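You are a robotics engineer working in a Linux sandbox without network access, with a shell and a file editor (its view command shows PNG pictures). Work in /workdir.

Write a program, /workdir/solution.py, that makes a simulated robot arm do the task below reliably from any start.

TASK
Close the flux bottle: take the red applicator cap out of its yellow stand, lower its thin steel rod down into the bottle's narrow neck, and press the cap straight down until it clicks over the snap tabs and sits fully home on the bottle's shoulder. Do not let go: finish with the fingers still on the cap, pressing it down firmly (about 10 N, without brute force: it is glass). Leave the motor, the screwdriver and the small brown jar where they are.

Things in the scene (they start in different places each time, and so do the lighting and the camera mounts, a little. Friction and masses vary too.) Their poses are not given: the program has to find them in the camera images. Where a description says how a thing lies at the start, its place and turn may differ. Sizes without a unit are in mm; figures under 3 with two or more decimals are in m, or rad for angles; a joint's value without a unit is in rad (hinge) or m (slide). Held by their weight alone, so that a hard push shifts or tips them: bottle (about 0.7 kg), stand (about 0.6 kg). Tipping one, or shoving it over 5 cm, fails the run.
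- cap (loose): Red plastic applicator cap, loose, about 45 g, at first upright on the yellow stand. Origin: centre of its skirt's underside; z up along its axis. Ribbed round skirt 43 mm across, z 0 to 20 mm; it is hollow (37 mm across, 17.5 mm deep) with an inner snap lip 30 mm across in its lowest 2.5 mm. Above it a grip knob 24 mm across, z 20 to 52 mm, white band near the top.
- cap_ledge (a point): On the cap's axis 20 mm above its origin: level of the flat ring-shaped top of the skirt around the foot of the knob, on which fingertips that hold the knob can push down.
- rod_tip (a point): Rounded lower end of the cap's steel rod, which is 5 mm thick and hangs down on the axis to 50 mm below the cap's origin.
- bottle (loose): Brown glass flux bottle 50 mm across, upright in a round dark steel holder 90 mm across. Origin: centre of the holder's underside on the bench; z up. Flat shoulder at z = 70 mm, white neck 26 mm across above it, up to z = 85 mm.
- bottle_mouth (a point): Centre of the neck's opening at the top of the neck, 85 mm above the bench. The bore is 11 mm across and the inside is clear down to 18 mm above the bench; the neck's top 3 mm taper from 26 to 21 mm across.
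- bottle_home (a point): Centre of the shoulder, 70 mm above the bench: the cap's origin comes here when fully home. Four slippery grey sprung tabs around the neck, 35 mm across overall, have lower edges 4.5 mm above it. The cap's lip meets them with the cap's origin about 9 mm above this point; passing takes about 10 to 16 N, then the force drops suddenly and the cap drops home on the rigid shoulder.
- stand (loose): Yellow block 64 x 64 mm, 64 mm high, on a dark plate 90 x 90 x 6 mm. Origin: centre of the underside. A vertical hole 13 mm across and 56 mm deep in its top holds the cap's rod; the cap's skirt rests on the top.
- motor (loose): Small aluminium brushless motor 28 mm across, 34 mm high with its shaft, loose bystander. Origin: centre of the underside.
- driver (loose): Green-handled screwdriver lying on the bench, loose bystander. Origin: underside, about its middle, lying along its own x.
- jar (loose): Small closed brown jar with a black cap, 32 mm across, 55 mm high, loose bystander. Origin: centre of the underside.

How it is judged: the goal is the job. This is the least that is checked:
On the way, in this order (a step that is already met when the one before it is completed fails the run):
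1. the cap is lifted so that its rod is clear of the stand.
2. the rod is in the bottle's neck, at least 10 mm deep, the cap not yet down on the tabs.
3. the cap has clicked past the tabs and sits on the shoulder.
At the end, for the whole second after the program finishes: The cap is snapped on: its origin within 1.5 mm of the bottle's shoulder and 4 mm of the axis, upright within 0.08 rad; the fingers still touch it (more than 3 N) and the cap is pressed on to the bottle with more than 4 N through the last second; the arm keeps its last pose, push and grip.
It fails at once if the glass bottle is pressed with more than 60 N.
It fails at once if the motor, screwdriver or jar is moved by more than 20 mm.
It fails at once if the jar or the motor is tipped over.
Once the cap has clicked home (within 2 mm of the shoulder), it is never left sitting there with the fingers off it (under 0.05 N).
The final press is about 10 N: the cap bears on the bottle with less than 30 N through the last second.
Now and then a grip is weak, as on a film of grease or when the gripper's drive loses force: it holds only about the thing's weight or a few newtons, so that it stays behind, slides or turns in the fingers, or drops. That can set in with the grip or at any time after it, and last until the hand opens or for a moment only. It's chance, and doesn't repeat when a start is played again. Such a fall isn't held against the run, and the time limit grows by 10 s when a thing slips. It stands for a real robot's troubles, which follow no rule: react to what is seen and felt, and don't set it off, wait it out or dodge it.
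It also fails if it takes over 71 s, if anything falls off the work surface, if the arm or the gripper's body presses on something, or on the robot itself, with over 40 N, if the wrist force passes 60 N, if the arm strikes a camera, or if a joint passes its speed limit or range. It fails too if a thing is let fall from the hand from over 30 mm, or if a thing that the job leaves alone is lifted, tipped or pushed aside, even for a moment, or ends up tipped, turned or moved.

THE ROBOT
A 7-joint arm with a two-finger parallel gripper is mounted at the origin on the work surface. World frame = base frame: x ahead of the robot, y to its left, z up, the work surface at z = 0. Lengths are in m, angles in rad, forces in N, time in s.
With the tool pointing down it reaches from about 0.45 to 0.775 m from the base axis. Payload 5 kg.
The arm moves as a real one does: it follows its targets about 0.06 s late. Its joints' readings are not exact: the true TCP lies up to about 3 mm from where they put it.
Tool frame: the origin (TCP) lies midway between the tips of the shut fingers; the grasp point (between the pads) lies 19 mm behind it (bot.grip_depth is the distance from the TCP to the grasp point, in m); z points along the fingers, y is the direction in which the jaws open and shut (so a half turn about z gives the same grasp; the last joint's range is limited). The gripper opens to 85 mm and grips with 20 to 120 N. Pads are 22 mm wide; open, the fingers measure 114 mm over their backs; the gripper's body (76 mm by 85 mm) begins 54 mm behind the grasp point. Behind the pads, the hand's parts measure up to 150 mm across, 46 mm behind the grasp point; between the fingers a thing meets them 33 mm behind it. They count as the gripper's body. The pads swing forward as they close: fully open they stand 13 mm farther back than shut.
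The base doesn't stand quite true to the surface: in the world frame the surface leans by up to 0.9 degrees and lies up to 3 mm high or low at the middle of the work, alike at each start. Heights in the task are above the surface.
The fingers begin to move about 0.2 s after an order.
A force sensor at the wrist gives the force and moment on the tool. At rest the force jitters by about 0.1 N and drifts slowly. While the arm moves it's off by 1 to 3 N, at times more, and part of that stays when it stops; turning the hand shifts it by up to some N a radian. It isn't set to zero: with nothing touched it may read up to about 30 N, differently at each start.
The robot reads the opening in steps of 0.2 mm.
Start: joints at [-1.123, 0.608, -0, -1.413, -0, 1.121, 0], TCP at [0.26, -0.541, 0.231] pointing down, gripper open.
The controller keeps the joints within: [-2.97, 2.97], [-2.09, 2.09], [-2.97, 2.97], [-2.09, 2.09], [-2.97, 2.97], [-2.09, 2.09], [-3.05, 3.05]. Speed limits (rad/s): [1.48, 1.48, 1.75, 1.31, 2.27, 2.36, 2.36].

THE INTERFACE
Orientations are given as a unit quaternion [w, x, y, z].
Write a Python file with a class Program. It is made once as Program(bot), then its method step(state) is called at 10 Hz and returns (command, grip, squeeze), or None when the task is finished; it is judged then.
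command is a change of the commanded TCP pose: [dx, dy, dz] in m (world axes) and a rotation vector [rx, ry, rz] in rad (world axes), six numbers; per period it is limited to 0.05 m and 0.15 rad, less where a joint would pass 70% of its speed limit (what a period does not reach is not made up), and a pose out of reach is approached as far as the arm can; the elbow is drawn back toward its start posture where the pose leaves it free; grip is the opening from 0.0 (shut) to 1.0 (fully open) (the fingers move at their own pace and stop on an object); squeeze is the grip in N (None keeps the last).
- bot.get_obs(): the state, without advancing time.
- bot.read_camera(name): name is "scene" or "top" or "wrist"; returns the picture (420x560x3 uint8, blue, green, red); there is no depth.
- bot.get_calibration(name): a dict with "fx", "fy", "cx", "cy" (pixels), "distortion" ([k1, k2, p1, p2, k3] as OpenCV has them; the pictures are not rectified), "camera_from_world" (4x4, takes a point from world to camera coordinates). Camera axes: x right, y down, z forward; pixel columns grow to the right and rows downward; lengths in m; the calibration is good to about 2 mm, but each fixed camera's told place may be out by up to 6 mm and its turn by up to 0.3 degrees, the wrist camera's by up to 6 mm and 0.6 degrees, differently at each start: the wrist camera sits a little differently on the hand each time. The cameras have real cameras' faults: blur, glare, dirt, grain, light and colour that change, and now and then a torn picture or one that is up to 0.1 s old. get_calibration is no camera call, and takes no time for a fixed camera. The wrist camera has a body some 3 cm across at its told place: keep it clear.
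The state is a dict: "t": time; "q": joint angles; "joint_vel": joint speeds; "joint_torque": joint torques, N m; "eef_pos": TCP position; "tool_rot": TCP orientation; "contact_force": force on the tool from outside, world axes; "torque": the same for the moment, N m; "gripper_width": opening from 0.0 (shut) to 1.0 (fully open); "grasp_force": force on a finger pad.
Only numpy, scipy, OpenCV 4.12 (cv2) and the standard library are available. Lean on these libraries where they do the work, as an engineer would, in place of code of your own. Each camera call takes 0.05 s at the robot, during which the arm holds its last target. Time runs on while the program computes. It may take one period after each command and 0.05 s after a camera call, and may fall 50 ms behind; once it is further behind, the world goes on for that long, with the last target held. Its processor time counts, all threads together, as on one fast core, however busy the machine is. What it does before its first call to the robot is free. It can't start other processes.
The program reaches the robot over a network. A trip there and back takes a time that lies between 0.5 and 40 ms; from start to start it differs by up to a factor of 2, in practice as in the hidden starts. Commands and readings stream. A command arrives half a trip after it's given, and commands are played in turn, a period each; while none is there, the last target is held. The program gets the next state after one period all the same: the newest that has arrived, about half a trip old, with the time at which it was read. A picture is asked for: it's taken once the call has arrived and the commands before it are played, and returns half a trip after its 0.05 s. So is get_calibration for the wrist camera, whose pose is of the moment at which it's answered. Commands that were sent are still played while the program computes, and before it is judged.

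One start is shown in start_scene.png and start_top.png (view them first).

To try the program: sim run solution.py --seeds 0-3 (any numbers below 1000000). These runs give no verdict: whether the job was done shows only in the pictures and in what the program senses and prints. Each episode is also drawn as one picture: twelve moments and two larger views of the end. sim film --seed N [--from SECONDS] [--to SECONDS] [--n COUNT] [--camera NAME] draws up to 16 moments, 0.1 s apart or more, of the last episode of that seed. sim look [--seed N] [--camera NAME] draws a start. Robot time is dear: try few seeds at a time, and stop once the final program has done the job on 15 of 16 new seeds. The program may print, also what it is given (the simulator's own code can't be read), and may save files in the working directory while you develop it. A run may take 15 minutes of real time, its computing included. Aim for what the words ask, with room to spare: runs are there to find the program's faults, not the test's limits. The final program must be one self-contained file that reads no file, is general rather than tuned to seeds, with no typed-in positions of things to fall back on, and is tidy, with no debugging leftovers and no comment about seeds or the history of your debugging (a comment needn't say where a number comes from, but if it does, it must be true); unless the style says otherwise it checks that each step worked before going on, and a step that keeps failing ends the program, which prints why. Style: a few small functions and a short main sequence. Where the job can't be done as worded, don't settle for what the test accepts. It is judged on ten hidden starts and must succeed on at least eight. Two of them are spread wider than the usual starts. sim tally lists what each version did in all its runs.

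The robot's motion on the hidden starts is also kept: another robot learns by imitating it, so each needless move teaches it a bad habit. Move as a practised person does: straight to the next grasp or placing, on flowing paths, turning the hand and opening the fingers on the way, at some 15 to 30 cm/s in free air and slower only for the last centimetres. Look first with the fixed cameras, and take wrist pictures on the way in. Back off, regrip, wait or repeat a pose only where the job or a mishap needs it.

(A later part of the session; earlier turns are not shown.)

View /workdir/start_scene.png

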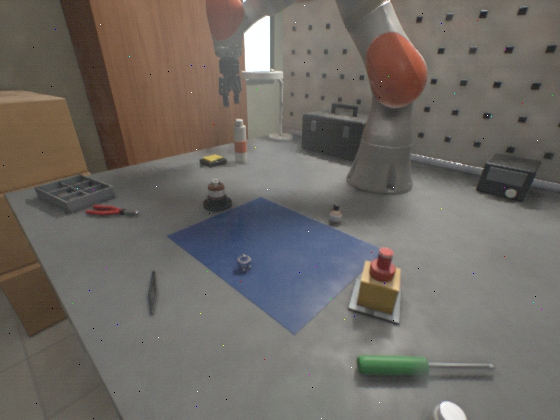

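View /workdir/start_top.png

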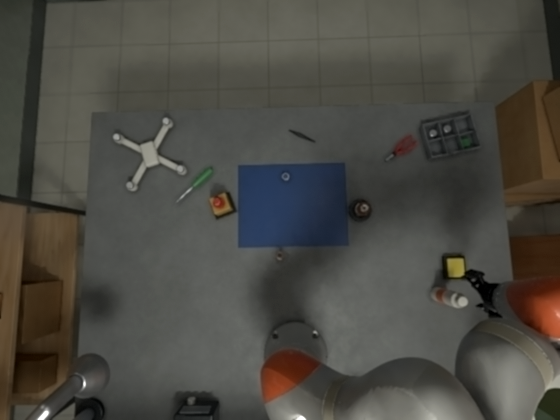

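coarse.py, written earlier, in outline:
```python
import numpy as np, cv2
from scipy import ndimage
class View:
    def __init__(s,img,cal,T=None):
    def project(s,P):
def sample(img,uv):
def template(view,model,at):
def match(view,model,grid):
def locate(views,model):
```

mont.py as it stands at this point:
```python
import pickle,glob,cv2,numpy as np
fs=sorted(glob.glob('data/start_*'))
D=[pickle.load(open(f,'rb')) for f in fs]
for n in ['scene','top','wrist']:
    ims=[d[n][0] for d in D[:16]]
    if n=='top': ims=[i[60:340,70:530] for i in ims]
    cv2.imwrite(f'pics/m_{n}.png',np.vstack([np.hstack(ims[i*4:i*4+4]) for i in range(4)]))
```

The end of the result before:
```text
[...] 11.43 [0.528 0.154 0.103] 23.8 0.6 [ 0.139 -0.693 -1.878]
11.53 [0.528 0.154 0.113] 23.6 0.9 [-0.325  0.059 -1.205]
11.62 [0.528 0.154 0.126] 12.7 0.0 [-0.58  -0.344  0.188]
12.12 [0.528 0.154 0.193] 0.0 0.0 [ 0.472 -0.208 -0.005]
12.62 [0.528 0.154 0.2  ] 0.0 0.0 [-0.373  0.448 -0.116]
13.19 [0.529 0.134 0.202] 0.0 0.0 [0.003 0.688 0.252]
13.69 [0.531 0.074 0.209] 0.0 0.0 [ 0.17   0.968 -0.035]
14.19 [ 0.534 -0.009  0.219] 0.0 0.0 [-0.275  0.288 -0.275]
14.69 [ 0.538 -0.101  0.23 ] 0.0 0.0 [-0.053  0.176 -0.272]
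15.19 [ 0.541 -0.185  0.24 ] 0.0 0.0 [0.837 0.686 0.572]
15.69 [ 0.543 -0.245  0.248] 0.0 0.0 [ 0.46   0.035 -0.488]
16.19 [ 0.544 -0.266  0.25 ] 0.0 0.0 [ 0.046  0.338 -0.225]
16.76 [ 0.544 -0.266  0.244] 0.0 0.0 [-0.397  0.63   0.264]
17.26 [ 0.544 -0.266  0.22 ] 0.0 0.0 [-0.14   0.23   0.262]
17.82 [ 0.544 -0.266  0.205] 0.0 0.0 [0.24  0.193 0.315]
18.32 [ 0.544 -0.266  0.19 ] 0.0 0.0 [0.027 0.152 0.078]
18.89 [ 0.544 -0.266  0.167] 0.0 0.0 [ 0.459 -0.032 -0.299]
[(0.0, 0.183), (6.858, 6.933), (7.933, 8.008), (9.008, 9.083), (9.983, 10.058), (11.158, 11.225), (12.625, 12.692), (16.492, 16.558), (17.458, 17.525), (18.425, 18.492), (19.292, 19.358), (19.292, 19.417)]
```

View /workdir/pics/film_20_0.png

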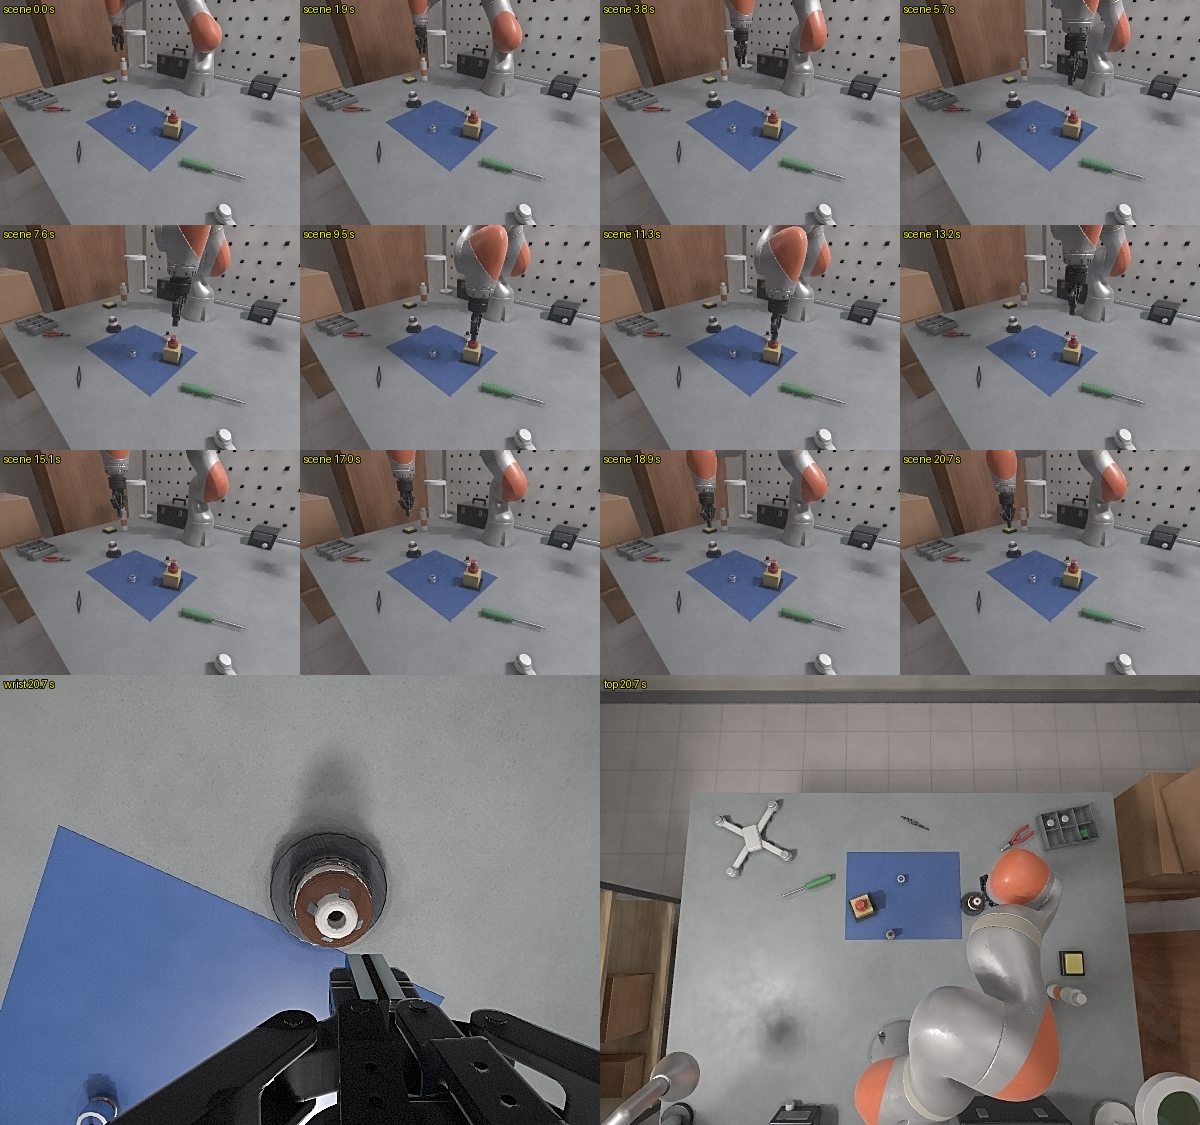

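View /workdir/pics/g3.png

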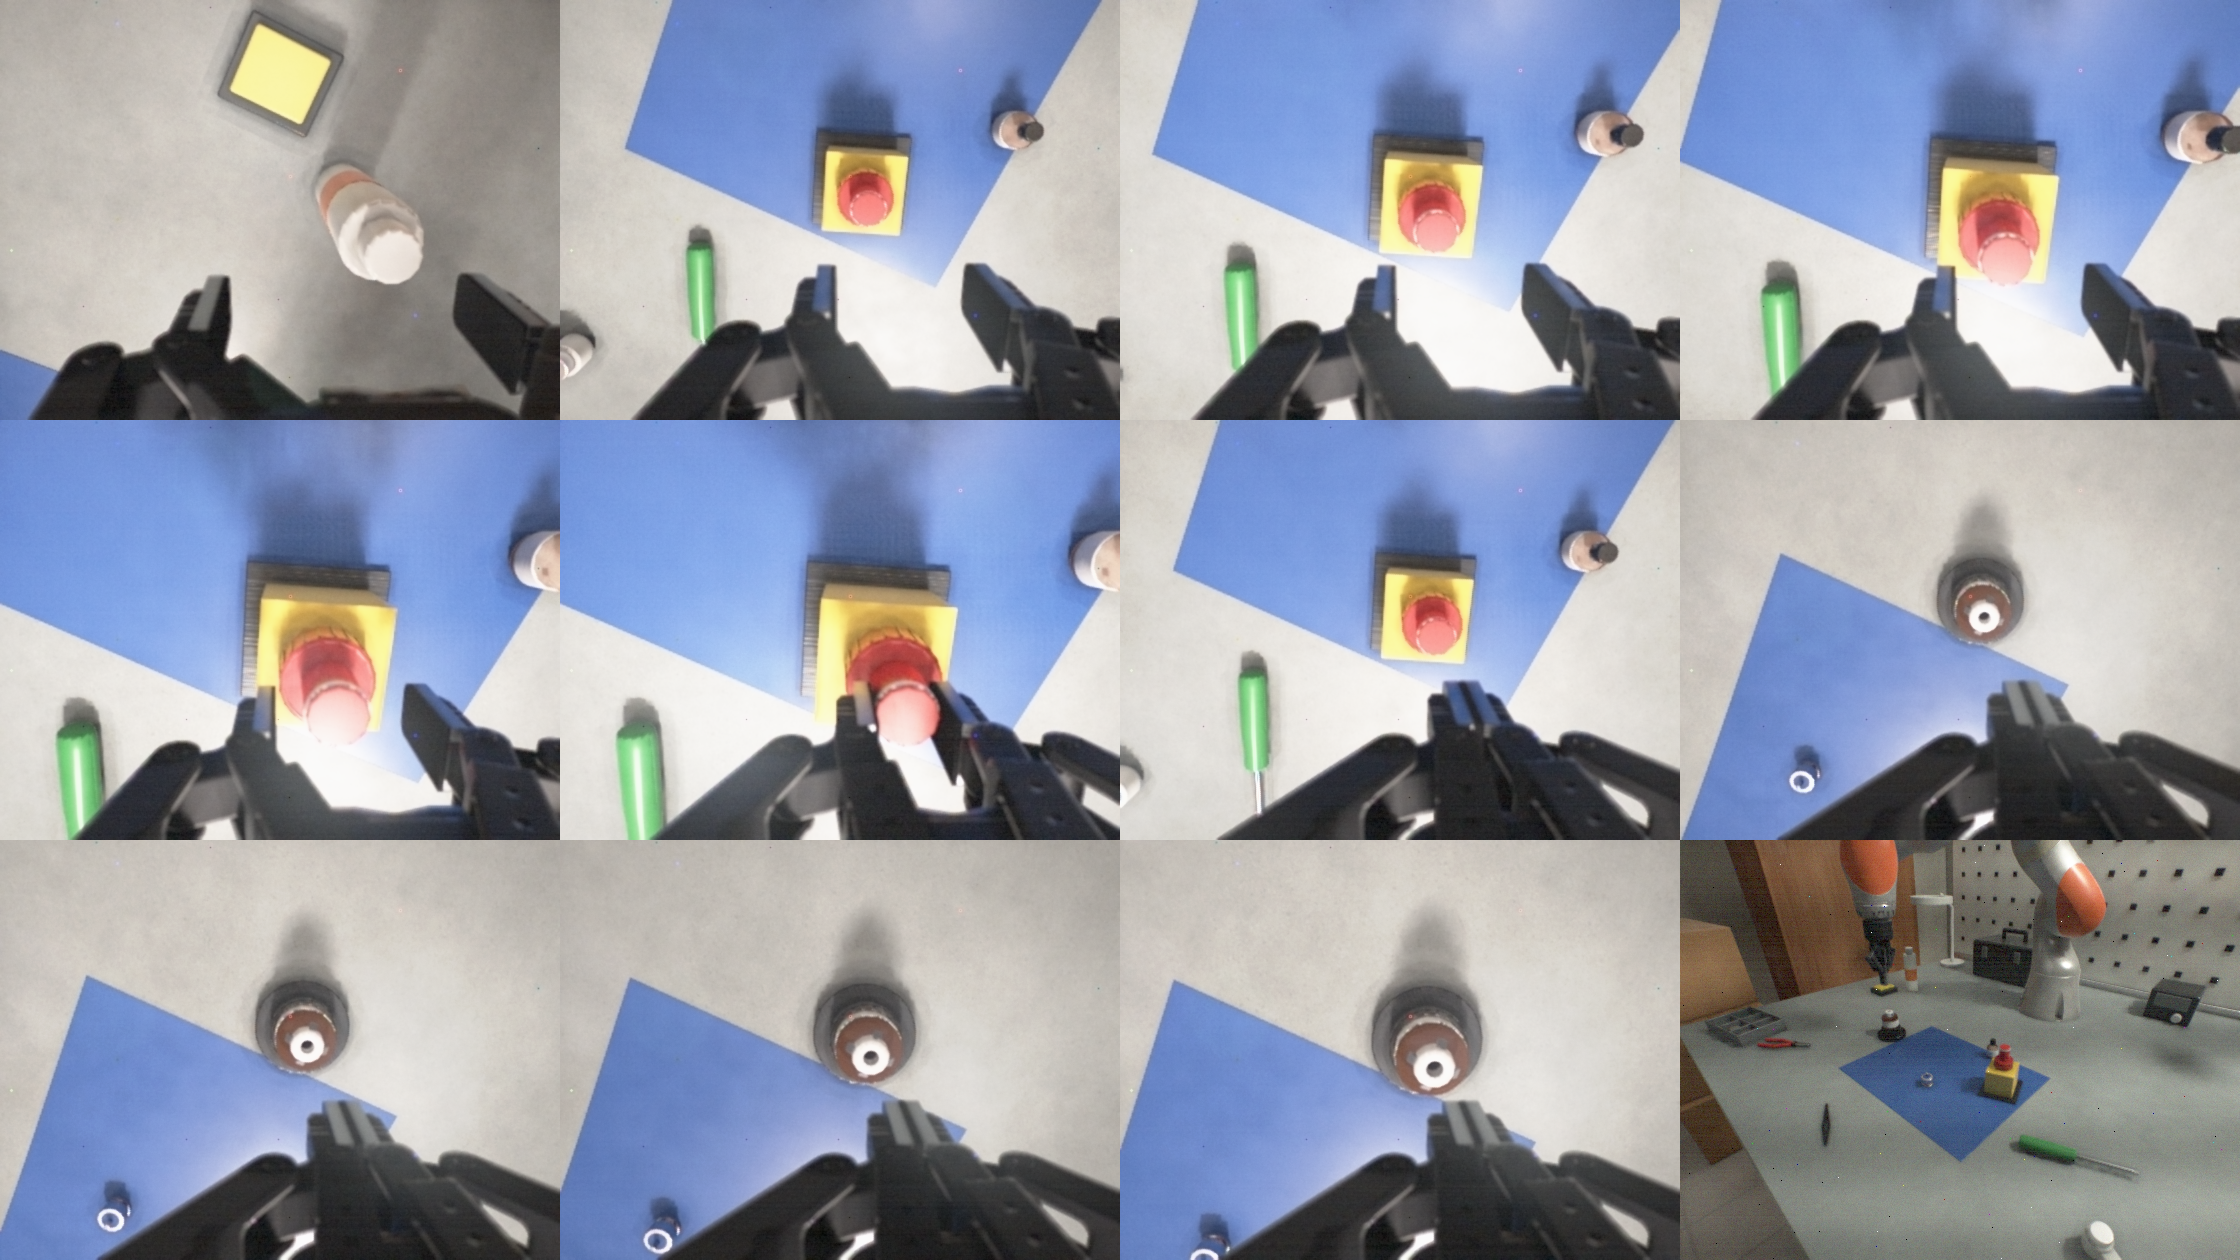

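```bash
cd /workdir; cat > t2.py <<'E'
import pickle,glob,cv2,numpy as np
from coarse import *
G=[pickle.load(open(f,'rb')) for f in sorted(glob.glob('data/g_*'))]
def z(im,x,y,w,h,k): return cv2.resize(im[y:y+h,x:x+w],None,fx=k,fy=k,interpolation=cv2.INTER_CUBIC)
gam=lambda im:((im/255.)**.6*255).astype(np.uint8)
r1=np.hstack([z(gam(G[i]['pics'][0]['img']),x,250,100,110,5) for i in (0,3) for x in (160,435)])
def red(im):
    f=im.astype(np.float32)+8
    return cv2.cvtColor(np.clip(np.log(f[...,2]/f[...,1])*200+40,0,255).astype(np.uint8),cv2.COLOR_GRAY2BGR)
ims=[G[0]['pics'][4]['img'],G[0]['pics'][8]['img'],G[3]['pics'][4]['img'],G[1]['pics'][8]['img']]
r2=np.hstack([z(i,270,170,125,170,4) for i in ims]); r3=np.hstack([z(red(i),270,170,125,170,4) for i in ims])
cv2.imwrite('pics/z.png',np.vstack([r1,r2,r3]))
E
python3 t2.py
```

View /workdir/pics/z.png

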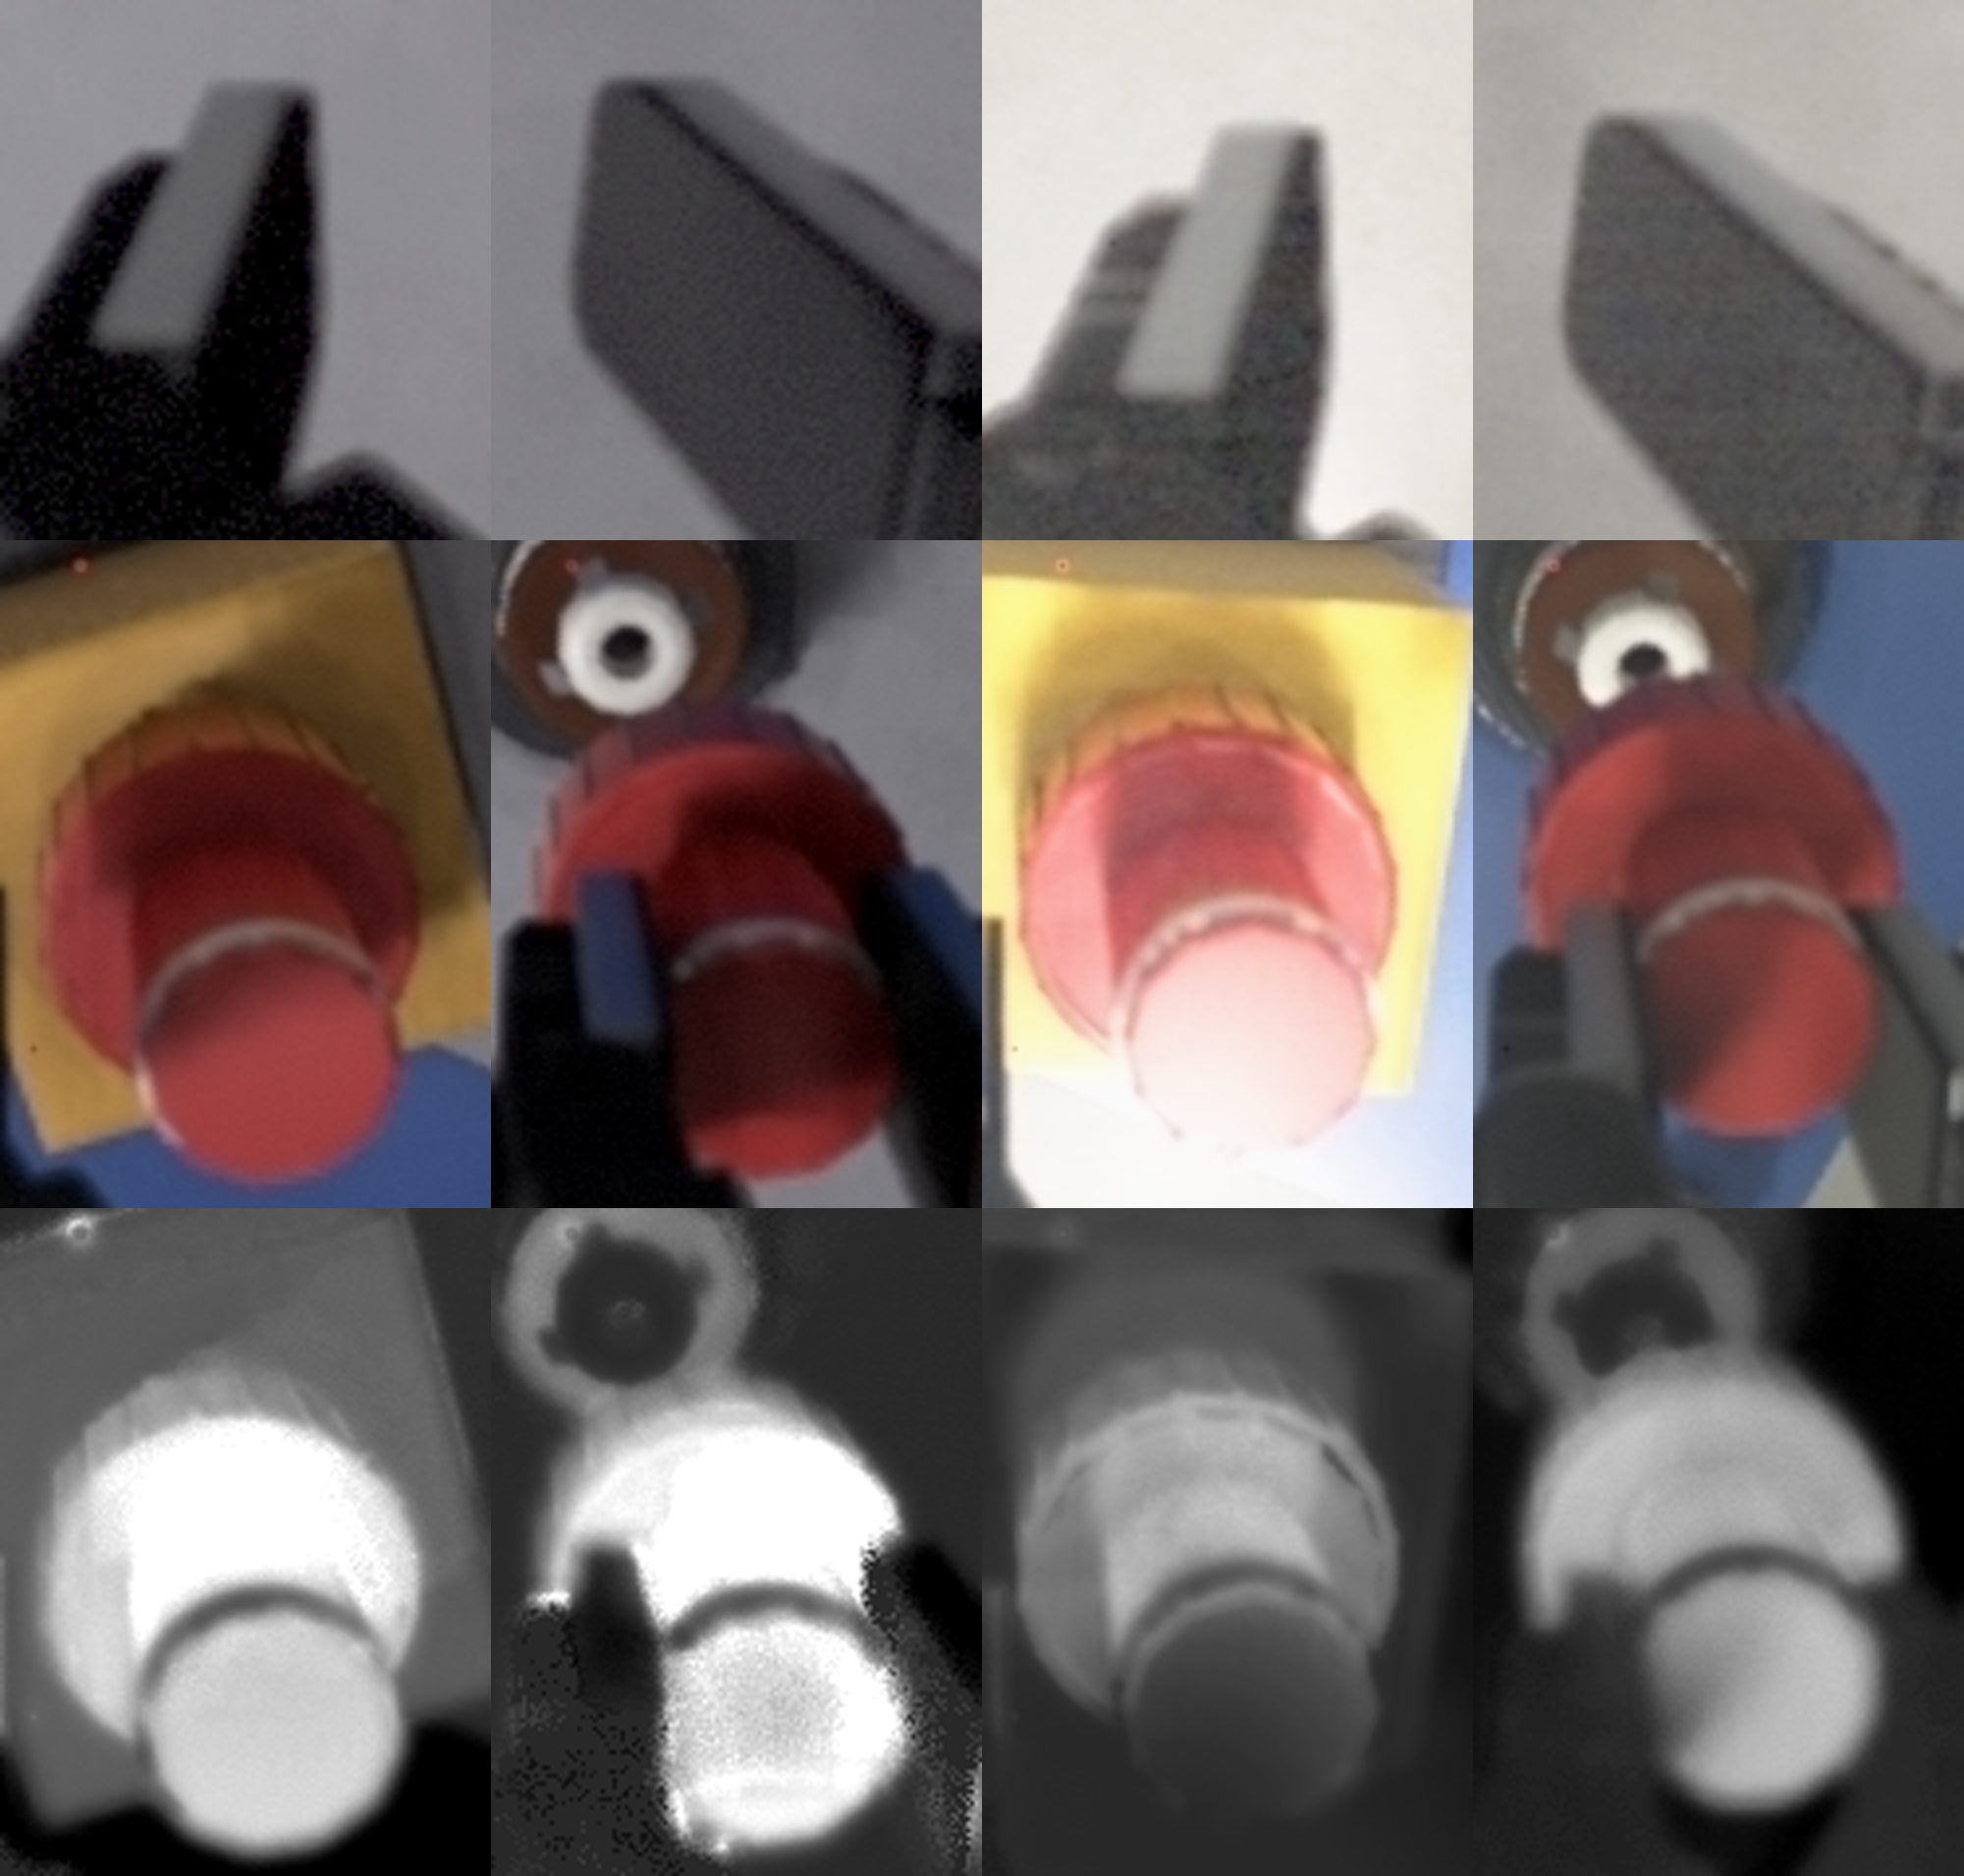

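```bash
cd /workdir; cat > fine.py <<'E'
from coarse import *
from scipy.optimize import least_squares
from scipy.spatial.transform import Rotation as Rot
GREY=np.float32([.11,.59,.3]); REDNESS=np.float32([0,-1.1,1])
def pose(p,R=None):
    T=np.eye(4); T[:3,3]=p
    if R is not None: T[:3,:3]=R.as_matrix()
    return T
def carry(T,P): return P@T[:3,:3].T+T[:3,3]
def chain(P): return np.stack([P[:-1],P[1:]],1)*MM
def arc(r,z,a0=0,a1=2*np.pi,n=40):
    a=np.linspace(a0,a1,int(n*abs(a1-a0)/2/np.pi)+2)
    return chain(np.c_[r*np.cos(a),r*np.sin(a),z+0*a])
def line(a,b,n=8): return chain(np.linspace(a,b,n+1))
def normals(view,E):
    uv=view.project(E); t=uv[:,1]-uv[:,0]
    return uv.mean(1),t[:,::-1]*[1,-1]/np.linalg.norm(t,axis=1,keepdims=True)
def fit(view,colour,edges,starts,sigma,reach,dbg=None):
    im=cv2.GaussianBlur(view.img.astype(np.float32)@colour,(0,0),1.)
    grad=np.dstack([cv2.Sobel(im,-1,1,0),cv2.Sobel(im,-1,0,1)])/8
    slope=lambda uv,n:np.einsum('ijk,ik->ij',sample(grad,uv),n)
    s=np.arange(-reach,reach+1,2); shifts=np.stack(np.meshgrid(s,s),-1).reshape(-1,2)
    best=[]
    for x in starts:
        uv,n=normals(view,edges(x)(x)); g=slope(uv[:,None]+shifts,n)
        g=(g/np.sqrt(np.abs(g)+1)).mean(0); best.append((g.max(),shifts[g.argmax()],x))
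    _,shift,x0=max(best,key=lambda b:b[0]); x=np.array(x0,float)
    for span in (5,3,2.5):
        place=edges(x)
        uv,n=normals(view,place(x)); d=np.arange(-span,span+.1,.25)
        g=slope((uv+shift)[:,None]+d[:,None]*n[:,None],n); k=g.argmax(1)
        seen=uv+shift+d[k,None]*n; h=g.max(1)
        w=np.clip(h/max(np.percentile(h,70),1),0,1)*(k>0)*(k<len(d)-1)
        miss=lambda x:((view.project(place(x)).mean(1)-seen)*n).sum(1)
        x=least_squares(lambda x:np.r_[w*miss(x),(x-x0)/sigma],x,x_scale=sigma,loss='soft_l1',f_scale=.7,max_nfev=12).x
        shift=0
    ok=(w>.25)&(np.abs(miss(x))<1.2)
    if dbg is not None: dbg.append((view,normals(view,place(x))[0],seen,ok,w,miss(x)))
    return x,ok.mean()
def draw(d,k=4,size=(130,170),c=None):
    view,uv,seen,ok=d[:4]; c=(uv.max(0)+uv.min(0))/2 if c is None else c; lo=(c-np.array(size)/2).round()
    im=cv2.getRectSubPix(view.img,size,tuple(lo+(np.array(size)-1)/2)); im=((im/255.)**.7*255).astype(np.uint8)
    im=cv2.resize(im,None,fx=k,fy=k,interpolation=cv2.INTER_CUBIC)
    for p,q,o in zip(uv,seen,ok):
        cv2.circle(im,tuple(((p-lo+.5)*k).astype(int)),2,(0,255,0) if o else (255,0,255),-1)
    return im
def pads(half=42.5,tip=-13,hw=11):
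    L=np.vstack([line([hw,-half-3,tip],[hw,-half,tip],3),line([hw-1,-half,tip],[1-hw,-half,tip]),line([-hw,-half,tip-2],[-hw,-half,tip-25])])
    return np.vstack([L[:,::-1],L*[1,-1,1]])
E
cat > t3.py <<'E'
import pickle,glob
from fine import *
np.set_printoptions(precision=2, suppress=True, linewidth=150)
def toolT(o): return pose(o['eef_pos'],Rot.from_quat(o['tool_rot'],scalar_first=True))
dbg=[];X=[]
for f in sorted(glob.glob('data/start_*')):
    d=pickle.load(open(f,'rb'));im,cal=d['wrist']
    v=View(im,cal,cal['camera_from_world']@toolT(d['obs'])); E=pads()[:,::-1]
    x,q=fit(v,GREY,lambda _:lambda x:E+x,[np.array([0,0,z]) for z in (-.004,0,.004)],np.full(3,.004),24,dbg)
    X.append(x*1e3);print(x*1e3,round(q,2))
print(np.mean(X,0),np.std(X,0)); print(np.mean([d[5] for d in dbg],0))
cv2.imwrite('pics/z.png',np.vstack([draw(d,4,(340,110)) for d in dbg[:4]]))
E
python3 t3.py
```

View /workdir/pics/z.png

```text
[-6.15  2.26 -1.73] 0.63
[-3.63 -3.51 -1.29] 0.79
[1.81 1.93 1.45] 0.45
[-0.3   0.64  4.21] 0.68
[-6.81  1.4  -0.34] 0.79
[-2.36  0.52 -3.18] 0.68
[-1.55 -1.21 -2.04] 0.74
[-2.18  2.49 -4.55] 0.74
[-2.72  2.91 -2.46] 0.63
[-3.75 -1.53 -3.06] 0.63
[-4.41 -3.24  2.41] 0.79
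[-7.    2.23  0.68] 0.74
[-2.62  3.48 -3.92] 0.61
[ 0.32  0.04 -4.18] 0.79
[-4.71  1.99 -1.82] 0.71
[-2.3  -5.09 -4.22] 0.63
[-3.02  0.33 -1.5 ] [2.39 2.47 2.49]
[ 1.65  1.96  2.08  0.3  -0.14 -0.11 -0.06 -0.11 -0.12 -0.08  0.24  0.31  0.23  0.23  0.43  0.58  0.74  1.08  0.35  1.64  1.71  2.02 -0.17 -0.83
 -0.8  -0.58 -0.52 -0.6  -0.3   0.84  1.24  1.24  1.24  1.25  1.22  1.27  1.3   1.28]
```

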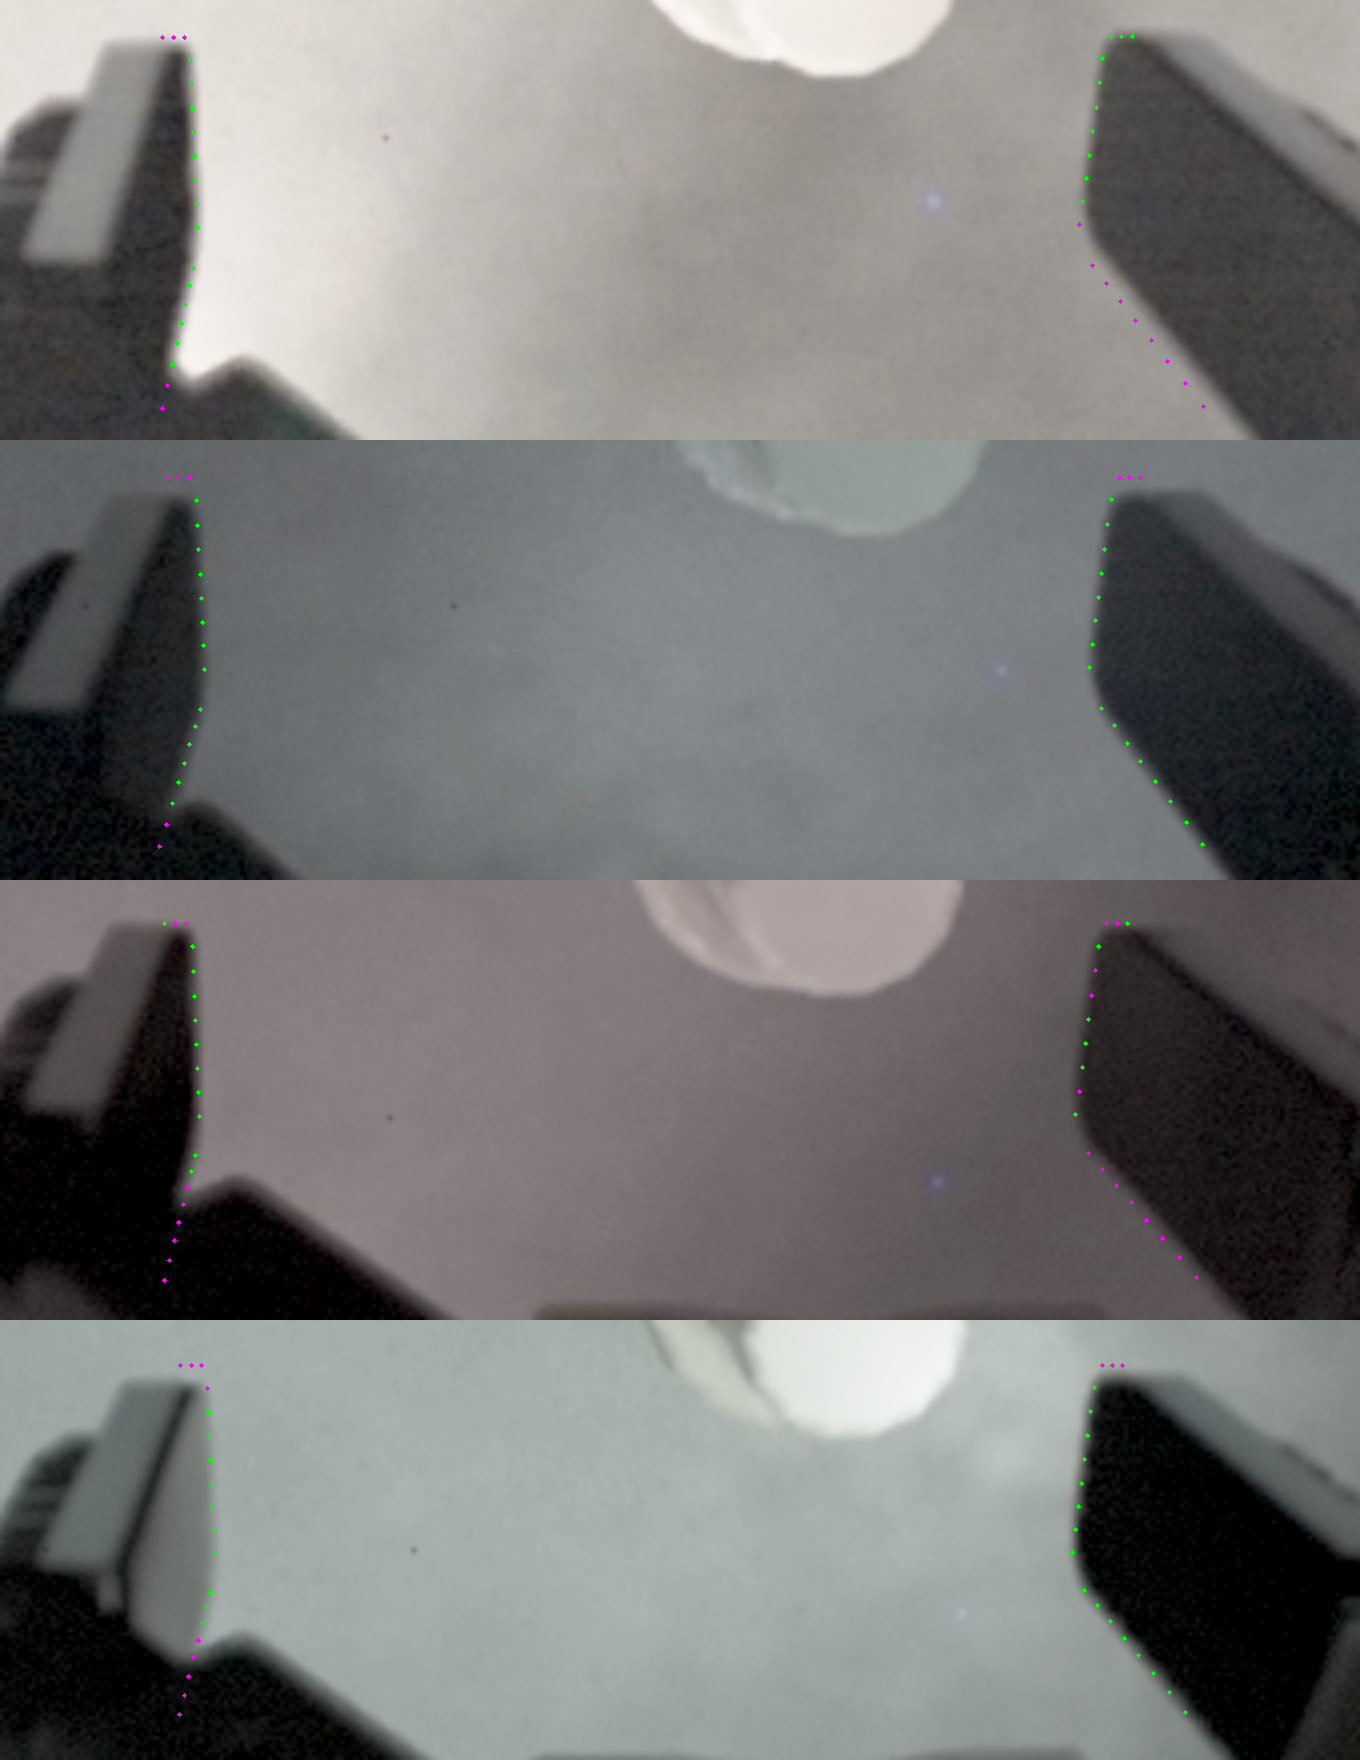

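```bash
cd /workdir; cat >> fine.py <<'E'
def pads(half=42.5,tip=-13,hw=10.2):
    L=np.vstack([line([hw,half+5,tip],[hw,half+.5,tip],5),line([hw-1,half,tip],[2-hw,half,tip]),line([-hw,half,tip-2],[-hw,half,tip-16])])
    return np.vstack([L[:,::-1],L*[1,-1,1]])
def cap_edges(eye,width=None,T=None,rs=21.,rk=11.8,b0=44.,b1=49.,rb=12.2):
    phi=np.arctan2(eye[1],eye[0]); far=np.hypot(*eye[:2])/MM
    h=np.arccos(min(12/far,1))*.85
    E=np.vstack([arc(rs,20,n=60),arc(rk,52,phi+h,phi+2*np.pi-h),arc(rb,b1,phi-h,phi+h),arc(rb,b0,phi+h,phi-h)])
    m=E.mean(1); ray=eye-m; ray/=np.linalg.norm(ray,axis=1,keepdims=True)
    P=m[:,None]+ray[:,None]*np.arange(10,70,3)[:,None]*MM
    hid=((np.hypot(P[...,0],P[...,1])<.0135)&(P[...,2]<.053)).any(1)&(m[:,2]<.03)
    if width is not None:
        Q=carry(T,m[:,None]+ray[:,None]*np.arange(0,70,3)[:,None]*MM)
        hid|=((np.abs(Q[...,0])<.0125)&(np.abs(Q[...,1])>width/2-.001)&(Q[...,2]<.001)).any(1)
    return E[~hid]
E
python3 t3.py | tail -22
cat > t4.py <<'E'
import pickle,glob
from fine import *
np.set_printoptions(precision=2, suppress=True, linewidth=150)
def toolT(o): return pose(o['eef_pos'],Rot.from_quat(o['tool_rot'],scalar_first=True))
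inv=np.linalg.inv
dbg=[];db2=[];db3=[]
for f in sorted(glob.glob('data/g_*')):
    d=pickle.load(open(f,'rb'));P=d['pics'];p=P[0]
    M=p['cal']['camera_from_world']@toolT(p['st']); E=pads()[:,::-1]
    x,q=fit(View(p['img'],p['cal'],M),GREY,lambda _:lambda x:E+x,[np.array([0,0,z]) for z in (-.004,0,.004)],np.full(3,.004),24)
    M=M@pose(x); print('mount',x*1e3,q,d['c']*1e3,d['b']*1e3)
    for p in P[1:11]:
        T=toolT(p['st']); v=View(p['img'],p['cal'],M@inv(T))
        if p['tag']=='cap':
            def ed(x):
                E=cap_edges(v.eye-x); return lambda x:E+x
            x,q=fit(v,REDNESS,ed,[d['c']+[0,0,.068]],np.full(3,.006),20,dbg); print('cap',x*1e3,round(q,2),(inv(T)@np.r_[x,1])[:3]*1e3)
        else:
            v2=View(p['img'],p['cal'],M)
            H=lambda x:pose(x[:3],Rot.from_euler('xy',[np.pi,x[3]]))
            def ed(x):
                E=cap_edges(carry(inv(H(x)),v2.eye),.024,H(x)); return lambda x:carry(H(x),E)
            x,q=fit(v2,REDNESS,ed,[np.array([0,0,.028,0])],np.array([.005,.005,.005,.1]),20,db2); print('   held',x[:3]*1e3,np.degrees(x[3:]),round(q,2),carry(H(x),np.array([0,0,-.05]))*1e3)
        if p['tag']=='bottle':
            E=np.vstack([arc(5.5,85,n=24)[:,::-1],arc(13,81)])
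            x,q=fit(v,np.float32([.5,.5,0]),lambda _:lambda x:E+x,[d['b']],np.full(3,.006),20,db3); print('bottle',x*1e3,round(q,2))
cv2.imwrite('pics/z.png',np.vstack([np.hstack([draw(d,4,(120,140)) for d in D]) for D in (dbg[3::4],[db2[i] for i in (0,2,6,8)],db3[1::4])]))
E
python3 t4.py
```

View /workdir/pics/z.png

```text
[-4.22 -5.78  2.94] 0.4
[7.06 9.66 3.57] 0.45
[ 7.17 -6.12  3.66] 0.26
[ 6.05 -7.06  7.68] 0.29
[-1.24 -6.33 -1.57] 0.19
[ 3.19 -7.19  5.26] 0.45
[ 4.67 -9.11  3.41] 0.33
[-0.17 -6.27  4.12] 0.4
[ 2.28 -4.83  0.09] 0.33
[ 7.43 -7.7   6.57] 0.31
[6.5  8.89 5.66] 0.5
[-1.99 -5.46  1.32] 0.43
[-0.4  -4.85 -1.2 ] 0.26
[ 2.67 -8.96 -0.43] 0.48
[-4.7  -6.87  3.74] 0.29
[10.04  8.99  2.15] 0.4
[ 2.77 -3.69  2.94] [4.35 6.29 2.64]
[ 0.86  1.02  0.56  0.13  0.02  0.02  0.48  0.53  0.39 -0.25  0.23  0.64 -0.6  -0.25 -0.19  0.29  0.37  0.53  0.37  0.03 -0.47 -0.44  0.3  -0.17
  0.24  0.3  -0.31 -0.31 -0.92 -1.23  0.5   1.77  2.36  2.03 -0.26 -0.26 -0.18  0.04 -0.03  0.15  0.16  0.85]
mount [ 3.14 -7.2   5.39] 0.42857142857142855 [ 522. -254.    0.] [508. 286.   0.]
cap [ 514.6  -251.43   76.71] 0.57 [ -5.51   5.55 143.29]
cap [ 513.87 -251.15   73.68] 0.67 [-6.09  6.09 96.32]
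cap [ 513.64 -251.12   73.36] 0.7 [-6.22  6.27 56.64]
cap [ 512.02 -249.71   70.17] 0.47 [-8.19  7.13 26.83]
   held [-4.38  8.61 27.59] [5.03] 0.64 [ 0.01  8.61 77.4 ]
   held [-4.87  8.47 27.58] [4.43] 0.59 [-1.    8.47 77.43]
   held [-4.91  8.58 28.3 ] [4.69] 0.64 [-0.82  8.58 78.13]
bottle [501.19 290.15  -1.38] 0.92
   held [-4.94  8.64 28.19] [4.56] 0.61 [-0.96  8.64 78.03]
bottle [501.08 289.85  -0.09] 0.92
   held [-5.02  8.78 28.34] [4.57] 0.67 [-1.04  8.78 78.18]
bottle [500.53 290.12  -2.36] 0.64
   held [-4.44  8.63 28.49] [5.44] 0.63 [ 0.3   8.63 78.26]
bottle [498.77 291.89  -7.13] 0.33
mount [-1.27 -6.35 -1.57] 0.19047619047619047 [444. 154.   0.] [ 538. -128.    0.]
cap [429.32 146.76  65.44] 0.55 [  0.18  16.37 154.57]
cap [429.   147.6   62.55] 0.61 [ -0.72  16.28 107.45]
cap [435.23 152.96  65.28] 0.16 [-2.84  8.34 64.72]
cap [438.64 149.25  65.22] 0.16 [ 1.96  6.89 31.79]
   held [ 1.68  8.14 35.61] [4.44] 0.75 [ 5.54  8.14 85.46]
   held [ 1.32  8.21 40.17] [4.54] 0.69 [ 5.27  8.21 90.01]
   held [ 1.85  8.1  39.27] [4.78] 0.64 [ 6.02  8.1  89.09]
bottle [ 524.87 -126.92  -12.96] 0.94
   held [ 1.81  8.24 39.46] [4.8] 0.67 [ 5.99  8.24 89.28]
bottle [ 524.98 -127.02  -10.21] 0.61
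   held [ 2.47  6.67 30.82] [1.69] 0.56 [ 3.95  6.67 80.8 ]
bottle [ 525.9  -128.63   -3.85] 0.21
   held [ 1.32  8.16 40.01] [4.5] 0.69 [ 5.25  8.16 89.86]
bottle [ 547.42 -134.94  -12.64] 0.26
mount [7.06 9.64 3.68] 0.5238095238095238 [ 638. -126.    0.] [526. 252.   0.]
cap [ 644.33 -116.1    70.2 ] 0.56 [ -6.19 -10.01 149.8 ]
cap [ 644.04 -116.19   68.25] 0.68 [ -6.24  -9.68 101.76]
cap [ 643.64 -116.26   67.51] 0.71 [-6.35 -9.3  62.49]
cap [ 643.33 -116.19   67.18] 0.65 [-6.55 -9.06 29.82]
   held [-4.19 -7.53 25.9 ] [-3.3] 0.18 [-7.07 -7.53 75.82]
   held [ 6.53 -6.95 30.28] [1.6] 0.18 [ 7.93 -6.95 80.26]
   held [10.49 -1.16 26.28] [2.68] 0.15 [12.83 -1.16 76.22]
bottle [533.13 266.97  -7.9 ] 0.92
   held [ 7.73  1.67 26.07] [-0.22] 0.12 [ 7.54  1.67 76.07]
bottle [533.17 266.6   -6.08] 0.95
   held [ 5.73  3.9  28.19] [0.19] 0.12 [ 5.9   3.9  78.19]
bottle [533.22 266.22  -3.92] 0.89
   held [ 6.88  2.39 25.91] [3.67] 0.15 [10.07  2.39 75.81]
bottle [533.03 266.18  -3.76] 0.82
mount [-4.22 -5.79  2.97] 0.38095238095238093 [528. 154.   0.] [ 544. -266.    0.]
cap [526.52 149.82  71.65] 0.55 [  3.14   3.14 148.35]
cap [525.66 149.77  69.33] 0.57 [  2.83   3.93 100.67]
cap [525.53 149.22  71.16] 0.53 [ 3.26  4.29 58.84]
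cap [525.08 148.92  71.55] 0.51 [ 3.32  4.84 25.45]
   held [ 3.85  8.69 31.17] [3.71] 0.8 [ 7.09  8.69 81.07]
   held [10.61 -1.72 27.21] [2.63] 0.24 [12.9  -1.72 77.15]
   held [ 7.88  4.51 29.35] [1.01] 0.09 [ 8.76  4.51 79.35]
bottle [ 537.27 -263.78    1.58] 0.73
   held [ 3.51  6.53 28.34] [-0.18] 0.16 [ 3.35  6.53 78.34]
bottle [ 536.99 -263.84    1.51] 0.85
   held [ 5.63  1.05 32.12] [4.02] 0.21 [ 9.13  1.05 82.  ]
bottle [ 536.22 -263.48   -0.56] 0.83
   held [ 0.83 -9.   19.74] [-3.66] 0.34 [-2.37 -9.   69.63]
bottle [ 536.25 -263.89    0.81] 0.77
```

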